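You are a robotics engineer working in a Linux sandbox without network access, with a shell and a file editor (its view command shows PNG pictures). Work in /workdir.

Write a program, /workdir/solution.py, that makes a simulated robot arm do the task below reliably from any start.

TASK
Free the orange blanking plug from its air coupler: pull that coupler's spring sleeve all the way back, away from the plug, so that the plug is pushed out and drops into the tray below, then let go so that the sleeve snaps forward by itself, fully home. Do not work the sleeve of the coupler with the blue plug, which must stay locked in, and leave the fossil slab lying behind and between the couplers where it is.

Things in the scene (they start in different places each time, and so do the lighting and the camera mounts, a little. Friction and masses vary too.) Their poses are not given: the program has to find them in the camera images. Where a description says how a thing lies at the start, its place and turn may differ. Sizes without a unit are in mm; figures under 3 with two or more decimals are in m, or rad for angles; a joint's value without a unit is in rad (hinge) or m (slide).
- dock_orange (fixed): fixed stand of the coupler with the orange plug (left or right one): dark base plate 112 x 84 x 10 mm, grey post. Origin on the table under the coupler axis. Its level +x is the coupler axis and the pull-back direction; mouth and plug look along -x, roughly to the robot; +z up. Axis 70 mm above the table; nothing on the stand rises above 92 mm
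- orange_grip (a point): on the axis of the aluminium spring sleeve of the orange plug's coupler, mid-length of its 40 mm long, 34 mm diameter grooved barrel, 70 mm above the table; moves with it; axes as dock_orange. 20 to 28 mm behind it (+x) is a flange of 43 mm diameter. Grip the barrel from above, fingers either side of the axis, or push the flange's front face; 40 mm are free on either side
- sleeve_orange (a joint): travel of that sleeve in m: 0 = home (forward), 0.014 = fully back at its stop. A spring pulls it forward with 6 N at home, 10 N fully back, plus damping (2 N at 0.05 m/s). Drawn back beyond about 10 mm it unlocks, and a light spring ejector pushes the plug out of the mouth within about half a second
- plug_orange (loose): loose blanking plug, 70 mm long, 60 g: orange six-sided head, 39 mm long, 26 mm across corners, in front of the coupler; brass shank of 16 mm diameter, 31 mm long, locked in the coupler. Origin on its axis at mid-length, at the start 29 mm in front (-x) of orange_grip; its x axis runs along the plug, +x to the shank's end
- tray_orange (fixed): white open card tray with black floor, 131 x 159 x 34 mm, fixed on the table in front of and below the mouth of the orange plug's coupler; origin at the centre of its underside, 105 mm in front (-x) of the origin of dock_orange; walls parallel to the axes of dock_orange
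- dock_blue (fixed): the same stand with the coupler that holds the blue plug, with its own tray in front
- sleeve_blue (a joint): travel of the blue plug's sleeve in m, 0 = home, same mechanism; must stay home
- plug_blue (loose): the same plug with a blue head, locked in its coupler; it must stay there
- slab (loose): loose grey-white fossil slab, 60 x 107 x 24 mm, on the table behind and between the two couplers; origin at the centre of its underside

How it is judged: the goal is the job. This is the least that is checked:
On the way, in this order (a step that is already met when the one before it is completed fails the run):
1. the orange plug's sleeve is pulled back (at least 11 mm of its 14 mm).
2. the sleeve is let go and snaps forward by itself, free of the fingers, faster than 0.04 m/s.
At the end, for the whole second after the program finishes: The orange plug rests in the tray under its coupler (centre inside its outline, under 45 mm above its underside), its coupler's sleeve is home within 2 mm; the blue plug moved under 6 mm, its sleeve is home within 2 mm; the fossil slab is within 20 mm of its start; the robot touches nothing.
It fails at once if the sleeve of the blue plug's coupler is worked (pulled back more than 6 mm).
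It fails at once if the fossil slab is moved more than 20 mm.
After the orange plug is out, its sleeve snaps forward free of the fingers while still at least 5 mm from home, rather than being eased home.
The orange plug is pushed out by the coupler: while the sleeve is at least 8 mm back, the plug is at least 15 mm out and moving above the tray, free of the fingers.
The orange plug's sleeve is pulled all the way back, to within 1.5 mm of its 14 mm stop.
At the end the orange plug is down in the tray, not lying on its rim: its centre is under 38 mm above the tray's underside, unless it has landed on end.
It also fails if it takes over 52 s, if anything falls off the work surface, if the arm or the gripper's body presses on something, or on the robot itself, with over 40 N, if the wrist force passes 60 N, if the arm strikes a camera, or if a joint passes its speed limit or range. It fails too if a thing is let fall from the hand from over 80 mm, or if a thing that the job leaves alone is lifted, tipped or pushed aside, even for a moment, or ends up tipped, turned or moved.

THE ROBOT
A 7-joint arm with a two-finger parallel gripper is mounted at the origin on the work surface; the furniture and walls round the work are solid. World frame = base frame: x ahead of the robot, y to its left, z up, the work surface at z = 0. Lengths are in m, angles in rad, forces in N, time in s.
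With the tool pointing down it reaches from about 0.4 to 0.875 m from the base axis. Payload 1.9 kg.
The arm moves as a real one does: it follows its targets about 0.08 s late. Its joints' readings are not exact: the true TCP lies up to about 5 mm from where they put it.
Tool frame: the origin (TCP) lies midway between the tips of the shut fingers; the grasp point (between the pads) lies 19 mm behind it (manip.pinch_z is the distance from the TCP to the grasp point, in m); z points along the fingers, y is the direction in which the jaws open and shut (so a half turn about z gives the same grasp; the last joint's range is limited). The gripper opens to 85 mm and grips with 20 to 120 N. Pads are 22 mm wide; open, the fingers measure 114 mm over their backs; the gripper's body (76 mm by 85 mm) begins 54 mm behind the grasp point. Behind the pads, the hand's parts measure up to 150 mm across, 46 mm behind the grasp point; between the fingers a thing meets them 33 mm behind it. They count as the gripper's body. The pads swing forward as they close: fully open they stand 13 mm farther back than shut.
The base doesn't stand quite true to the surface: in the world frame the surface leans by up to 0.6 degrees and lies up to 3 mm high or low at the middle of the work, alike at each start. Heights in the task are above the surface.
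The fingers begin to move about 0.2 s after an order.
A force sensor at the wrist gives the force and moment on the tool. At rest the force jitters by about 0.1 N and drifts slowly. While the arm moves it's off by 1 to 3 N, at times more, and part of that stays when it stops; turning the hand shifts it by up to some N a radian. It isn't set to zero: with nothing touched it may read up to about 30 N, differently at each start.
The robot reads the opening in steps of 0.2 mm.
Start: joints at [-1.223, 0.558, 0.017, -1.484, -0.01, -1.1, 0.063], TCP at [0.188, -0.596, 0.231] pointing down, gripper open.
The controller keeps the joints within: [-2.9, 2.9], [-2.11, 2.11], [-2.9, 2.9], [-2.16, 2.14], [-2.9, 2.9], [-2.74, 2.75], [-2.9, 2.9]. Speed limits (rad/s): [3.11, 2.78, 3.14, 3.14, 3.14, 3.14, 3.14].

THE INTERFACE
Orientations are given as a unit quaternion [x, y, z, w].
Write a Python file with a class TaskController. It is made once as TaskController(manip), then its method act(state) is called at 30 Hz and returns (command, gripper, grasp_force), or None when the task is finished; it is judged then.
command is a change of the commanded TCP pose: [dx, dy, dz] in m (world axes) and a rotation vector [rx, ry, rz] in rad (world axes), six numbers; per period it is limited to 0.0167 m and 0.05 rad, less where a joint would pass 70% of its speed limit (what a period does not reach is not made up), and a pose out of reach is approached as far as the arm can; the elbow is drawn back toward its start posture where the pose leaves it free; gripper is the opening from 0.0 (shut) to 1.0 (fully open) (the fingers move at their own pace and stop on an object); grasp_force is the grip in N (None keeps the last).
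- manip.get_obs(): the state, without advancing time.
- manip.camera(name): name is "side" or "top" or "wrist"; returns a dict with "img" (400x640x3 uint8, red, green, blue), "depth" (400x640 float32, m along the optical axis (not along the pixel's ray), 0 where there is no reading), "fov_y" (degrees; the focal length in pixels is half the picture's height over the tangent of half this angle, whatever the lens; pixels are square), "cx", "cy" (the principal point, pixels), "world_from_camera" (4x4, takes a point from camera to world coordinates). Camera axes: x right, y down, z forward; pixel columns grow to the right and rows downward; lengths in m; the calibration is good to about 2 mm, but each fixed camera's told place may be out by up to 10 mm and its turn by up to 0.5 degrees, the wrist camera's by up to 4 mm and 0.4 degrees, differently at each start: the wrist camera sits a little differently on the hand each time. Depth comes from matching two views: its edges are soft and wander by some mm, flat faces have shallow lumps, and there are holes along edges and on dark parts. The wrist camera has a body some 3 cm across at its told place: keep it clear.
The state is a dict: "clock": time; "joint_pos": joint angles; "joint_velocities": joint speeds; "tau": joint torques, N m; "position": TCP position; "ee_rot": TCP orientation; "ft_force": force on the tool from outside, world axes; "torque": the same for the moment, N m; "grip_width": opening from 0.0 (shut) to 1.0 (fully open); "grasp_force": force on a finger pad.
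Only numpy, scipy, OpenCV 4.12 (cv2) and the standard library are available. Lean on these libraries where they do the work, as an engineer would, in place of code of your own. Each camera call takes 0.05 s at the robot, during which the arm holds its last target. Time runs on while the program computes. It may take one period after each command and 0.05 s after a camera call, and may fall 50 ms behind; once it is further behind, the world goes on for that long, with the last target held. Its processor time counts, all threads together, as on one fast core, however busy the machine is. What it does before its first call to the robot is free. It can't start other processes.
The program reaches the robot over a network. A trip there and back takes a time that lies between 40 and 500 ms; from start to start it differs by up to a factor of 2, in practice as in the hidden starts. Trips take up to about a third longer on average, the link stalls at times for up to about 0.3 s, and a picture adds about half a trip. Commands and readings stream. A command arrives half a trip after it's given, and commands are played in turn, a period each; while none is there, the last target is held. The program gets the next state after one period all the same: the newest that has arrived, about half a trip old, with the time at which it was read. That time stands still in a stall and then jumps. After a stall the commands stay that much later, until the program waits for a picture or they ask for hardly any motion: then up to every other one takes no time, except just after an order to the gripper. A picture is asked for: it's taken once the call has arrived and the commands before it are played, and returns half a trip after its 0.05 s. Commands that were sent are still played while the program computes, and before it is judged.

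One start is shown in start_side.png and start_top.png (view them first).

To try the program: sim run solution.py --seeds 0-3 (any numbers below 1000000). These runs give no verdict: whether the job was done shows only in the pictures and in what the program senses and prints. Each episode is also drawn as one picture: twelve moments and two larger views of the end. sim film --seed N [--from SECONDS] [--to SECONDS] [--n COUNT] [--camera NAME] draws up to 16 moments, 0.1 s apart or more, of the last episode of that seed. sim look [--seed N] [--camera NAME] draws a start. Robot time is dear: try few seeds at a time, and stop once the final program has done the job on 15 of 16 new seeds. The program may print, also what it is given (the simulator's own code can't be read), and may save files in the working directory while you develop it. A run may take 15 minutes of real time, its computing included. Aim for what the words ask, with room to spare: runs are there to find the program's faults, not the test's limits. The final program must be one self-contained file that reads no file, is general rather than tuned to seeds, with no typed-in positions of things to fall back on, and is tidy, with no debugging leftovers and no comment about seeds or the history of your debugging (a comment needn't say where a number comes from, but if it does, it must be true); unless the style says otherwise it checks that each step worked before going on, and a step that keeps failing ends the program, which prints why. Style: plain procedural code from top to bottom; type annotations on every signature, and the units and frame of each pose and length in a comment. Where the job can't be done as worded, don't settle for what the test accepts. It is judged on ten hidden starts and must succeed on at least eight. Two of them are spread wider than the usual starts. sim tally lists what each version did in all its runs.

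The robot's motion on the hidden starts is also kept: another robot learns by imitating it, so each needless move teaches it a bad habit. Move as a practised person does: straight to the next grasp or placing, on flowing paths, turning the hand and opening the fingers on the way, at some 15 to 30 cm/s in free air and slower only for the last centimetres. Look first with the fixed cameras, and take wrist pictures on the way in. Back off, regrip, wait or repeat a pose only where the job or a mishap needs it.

View /workdir/start_side.png

View /workdir/start_top.png

```bash
cd /workdir; ls -la; sim --help; sim run --help; sim look --help; sim film --help; python3 -V; nproc
```

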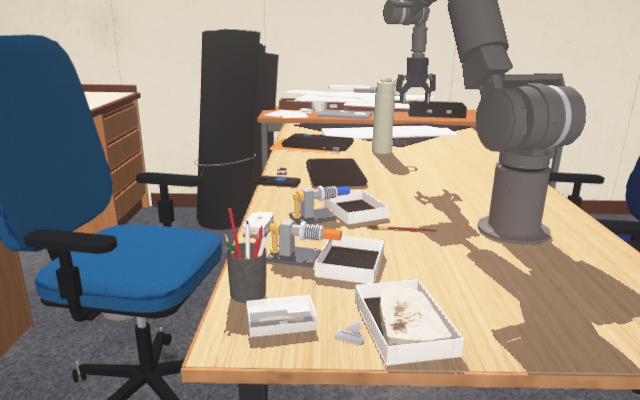

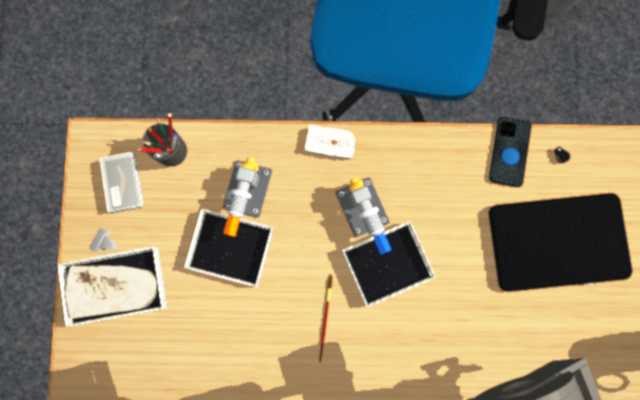

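```text
total 660
drwxr-xr-x  3 agent agent   4096 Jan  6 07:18 .
drwxr-xr-x 23 root  root    4096 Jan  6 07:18 ..
drwxr-xr-x  2 agent agent   4096 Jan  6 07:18 pics
-rw-r--r--  1 agent agent 306393 Jan  1  1970 start_side.png
-rw-r--r--  1 agent agent 352315 Jan  1  1970 start_top.png
usage: sim [-h] {run,look,film,tally} ...

positional arguments:
  {run,look,film,tally}

options:
  -h, --help            show this help message and exit
usage: sim run [-h] [--seeds SEEDS] [--film] program

positional arguments:
  program

options:
  -h, --help     show this help message and exit
  --seeds SEEDS
  --film
usage: sim look [-h] [--seed SEED] [--camera CAMERA]

options:
  -h, --help       show this help message and exit
  --seed SEED
  --camera CAMERA
usage: sim film [-h] [--seed SEED] [--from START] [--to STOP] [--n N]
                [--camera CAMERA]

options:
  -h, --help       show this help message and exit
  --seed SEED
  --from START
  --to STOP
  --n N
  --camera CAMERA
Python 3.13.15
4
```

```bash
cd /workdir; for s in 1 2 3 4 5 6; do sim look --seed $s --camera top; done; sim look --seed 1; ls pics; sim tally
```

```text
picture: /workdir/pics/look_1.png
picture: /workdir/pics/look_2.png
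picture: /workdir/pics/look_3.png
picture: /workdir/pics/look_4.png
picture: /workdir/pics/look_5.png
picture: /workdir/pics/look_6.png
picture: /workdir/pics/look_7.png
look_1.png
look_2.png
look_3.png
look_4.png
look_5.png
look_6.png
look_7.png
no runs yet
```

```bash
cd /workdir; python3 -c "
import cv2,numpy as np
I=[cv2.imread(f'pics/look_{i}.png') for i in range(1,8)]
print([i.shape for i in I])
cv2.imwrite('m.png',np.vstack([np.hstack(I[0:2]),np.hstack(I[2:4]),np.hstack(I[4:6])]))"
```

View /workdir/m.png

View /workdir/pics/look_7.png

```text
[(400, 640, 3), (400, 640, 3), (400, 640, 3), (400, 640, 3), (400, 640, 3), (400, 640, 3), (400, 640, 3)]
```

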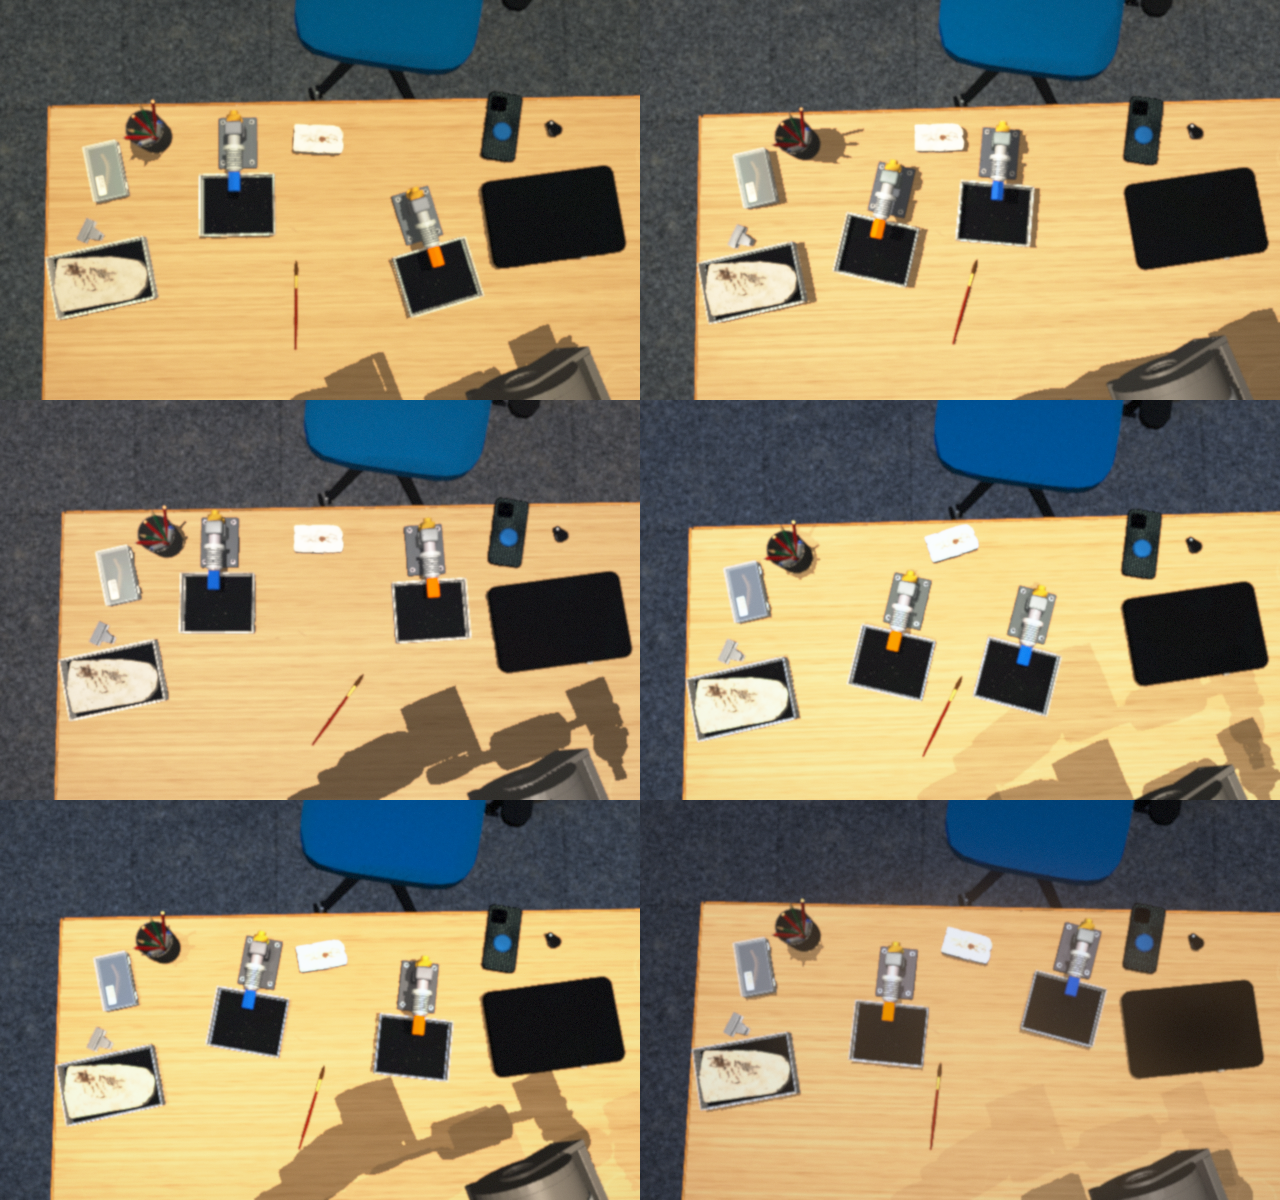

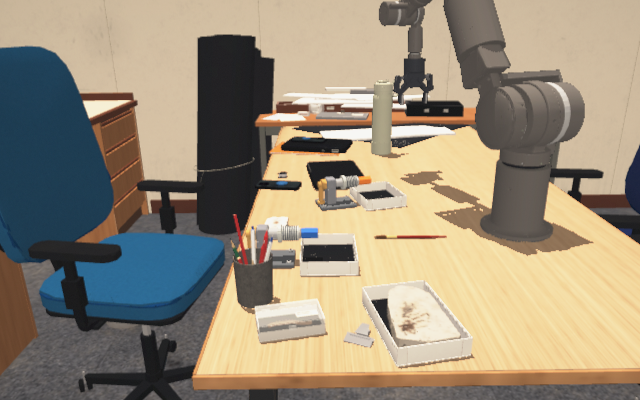

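```bash
cd /workdir; mkdir -p data; cat > probe.py <<'E'
import numpy as np, pickle, time, os
class TaskController:
    def __init__(s, manip):
        s.m=manip; print([a for a in dir(manip) if not a.startswith('_')], manip.pinch_z)
    def act(s, st):
        print(st)
        d={'st':st}
        for n in ('top','side','wrist'):
            d[n]=s.m.camera(n); print(n,s.m.get_obs()['clock'],{k:v for k,v in d[n].items() if k not in('img','depth')})
        pickle.dump(d,open(f'/workdir/data/p{len(os.listdir("/workdir/data"))}.pkl','wb'))
        return None
E
sim run probe.py --seeds 1-2; ls data
```

```text
seed 1: ran (2.73 s)
  peaks (forces smoothed over 0.04 s; joint_speed as a share of its limit): {'wrist_N': 0.08, 'joint_speed': 0.0}
  printed:
    ['MotionError', 'camera', 'get_obs', 'pinch_z'] 0.0187
    {'clock': 0.0, 'joint_pos': array([-1.22278413,  0.55888238,  0.01740418, -1.48484278, -0.01019839,
           -1.09958408,  0.0625894 ]), 'joint_velocities': array([-0.00091424, -0.0009442 ,  0.00095224,  0.00029842,  0.00052743,
            0.00054537,  0.00013048]), 'tau': array([-4.47108424e-01, -7.70250395e+01, -2.54079881e+00,  1.49591135e+01,
           -6.99934711e-01, -3.36205562e-03,  3.81694195e-02]), 'position': array([ 0.18754419, -0.59584815,  0.23039489]), 'ee_rot': array([ 8.06268953e-01, -5.91548568e-01, -6.44450588e-04, -5.01755248e-04]), 'ft_force': array([ 1.25420819, -7.79038247, -3.56037191]), 'torque': array([ 0.02468512, -0.0205742 ,  0.02445487]), 'grasp_force': 0.0, 'grip_width': 1.0011475409836064}
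    top 0.3083 {'fov_y': 34.76070492026303, 'cx': 321.5796850035998, 'cy': 201.40812462198224, 'world_from_camera': array([[-1.91117238e-02, -9.95209334e-01,  9.58807814e-02,
             3.73990839e-01],
           [-9.99817343e-01,  1.90090029e-02, -1.98471260e-03,
             1.05095721e-02],
           [ 1.52606454e-04, -9.59011994e-02, -9.95390846e-01,
             1.37018644e+00],
           [ 0.00000000e+00,  0.00000000e+00,  0.00000000e+00,
             1.00000000e+00]])}
    side 0.8167 {'fov_y': 43.150423968693396, 'cx': 324.30833108056004, 'cy': 207.85770892527987, 'world_from_camera': array([[-0.99980365,  0.01831076, -0.00757507,  0.52243171],
           [ 0.01345486,  0.34665947, -0.93789455,  1.25504868],
           [-0.01454759, -0.93781231, -0.34683777,  0.53002158],
           [ 0.        ,  0.        ,  0.        ,  1.        ]])}
    wrist 1.3 {'fov_y': 63.84996313664372, 'cx': 317.7880487629449, 'cy': 197.838652474058, 'world_from_camera': array([[-0.95378281, -0.29004152, -0.07857649,  0.19805965],
           [-0.30049457,  0.91957599,  0.25314623, -0.6626589 ],
           [-0.00116586,  0.26505833, -0.96423167,  0.37308822],
           [ 0.        ,  0.        ,  0.        ,  1.        ]])}
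seed 2: ran (2.56 s)
  peaks (forces smoothed over 0.04 s; joint_speed as a share of its limit): {'wrist_N': 0.08, 'joint_speed': 0.0}
  printed:
    ['MotionError', 'camera', 'get_obs', 'pinch_z'] 0.0187
    {'clock': 0.0, 'joint_pos': array([-1.22274957,  0.55888326,  0.0174207 , -1.48481961, -0.01022632,
           -1.09956348,  0.06260652]), 'joint_velocities': array([ 0.00024985, -0.00062977,  0.00057364, -0.00095787,  0.00043014,
            0.00014326, -0.00011313]), 'tau': array([-4.53543746e-01, -7.70637905e+01, -2.60389650e+00,  1.49083975e+01,
           -7.25975714e-01, -1.67113557e-02, -6.83468474e-03]), 'position': array([ 0.18757332, -0.59586058,  0.23040281]), 'ee_rot': array([ 8.06281966e-01, -5.91530861e-01, -6.30724489e-04, -4.83284479e-04]), 'ft_force': array([ -0.31608477,  -3.02502109, -11.83686513]), 'torque': array([ 0.06243866, -0.17176386,  0.03989676]), 'grasp_force': 0.0, 'grip_width': 1.0011475409836064}
    top 0.3083 {'fov_y': 34.76070492026303, 'cx': 321.5796850035998, 'cy': 201.40812462198224, 'world_from_camera': array([[-2.98568762e-02, -9.92490180e-01,  1.18624659e-01,
             3.63498015e-01],
           [-9.99510488e-01,  3.07542490e-02,  5.74104262e-03,
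             1.00692781e-03],
           [-9.34614072e-03, -1.18395181e-01, -9.92922570e-01,
             1.40342145e+00],
           [ 0.00000000e+00,  0.00000000e+00,  0.00000000e+00,
             1.00000000e+00]])}
    side 0.7167 {'fov_y': 43.150423968693396, 'cx': 324.30833108056004, 'cy': 207.85770892527987, 'world_from_camera': array([[-9.99438816e-01,  3.15404951e-02,  1.12804845e-02,
             5.28651473e-01],
           [ 2.59892843e-04,  3.44051828e-01, -9.38950623e-01,
             1.25246841e+00],
           [-3.34960388e-02, -9.38420768e-01, -3.43866949e-01,
             5.25861625e-01],
           [ 0.00000000e+00,  0.00000000e+00,  0.00000000e+00,
             1.00000000e+00]])}
    wrist 1.1417 {'fov_y': 63.84996313664372, 'cx': 317.7880487629449, 'cy': 197.838652474058, 'world_from_camera': array([[-0.95378283, -0.2900415 , -0.07857634,  0.19806188],
           [-0.30049452,  0.91957605,  0.25314609, -0.66265456],
           [-0.00116595,  0.26505815, -0.96423172,  0.37309025],
           [ 0.        ,  0.        ,  0.        ,  1.        ]])}
2 run
p0.pkl
p1.pkl
```

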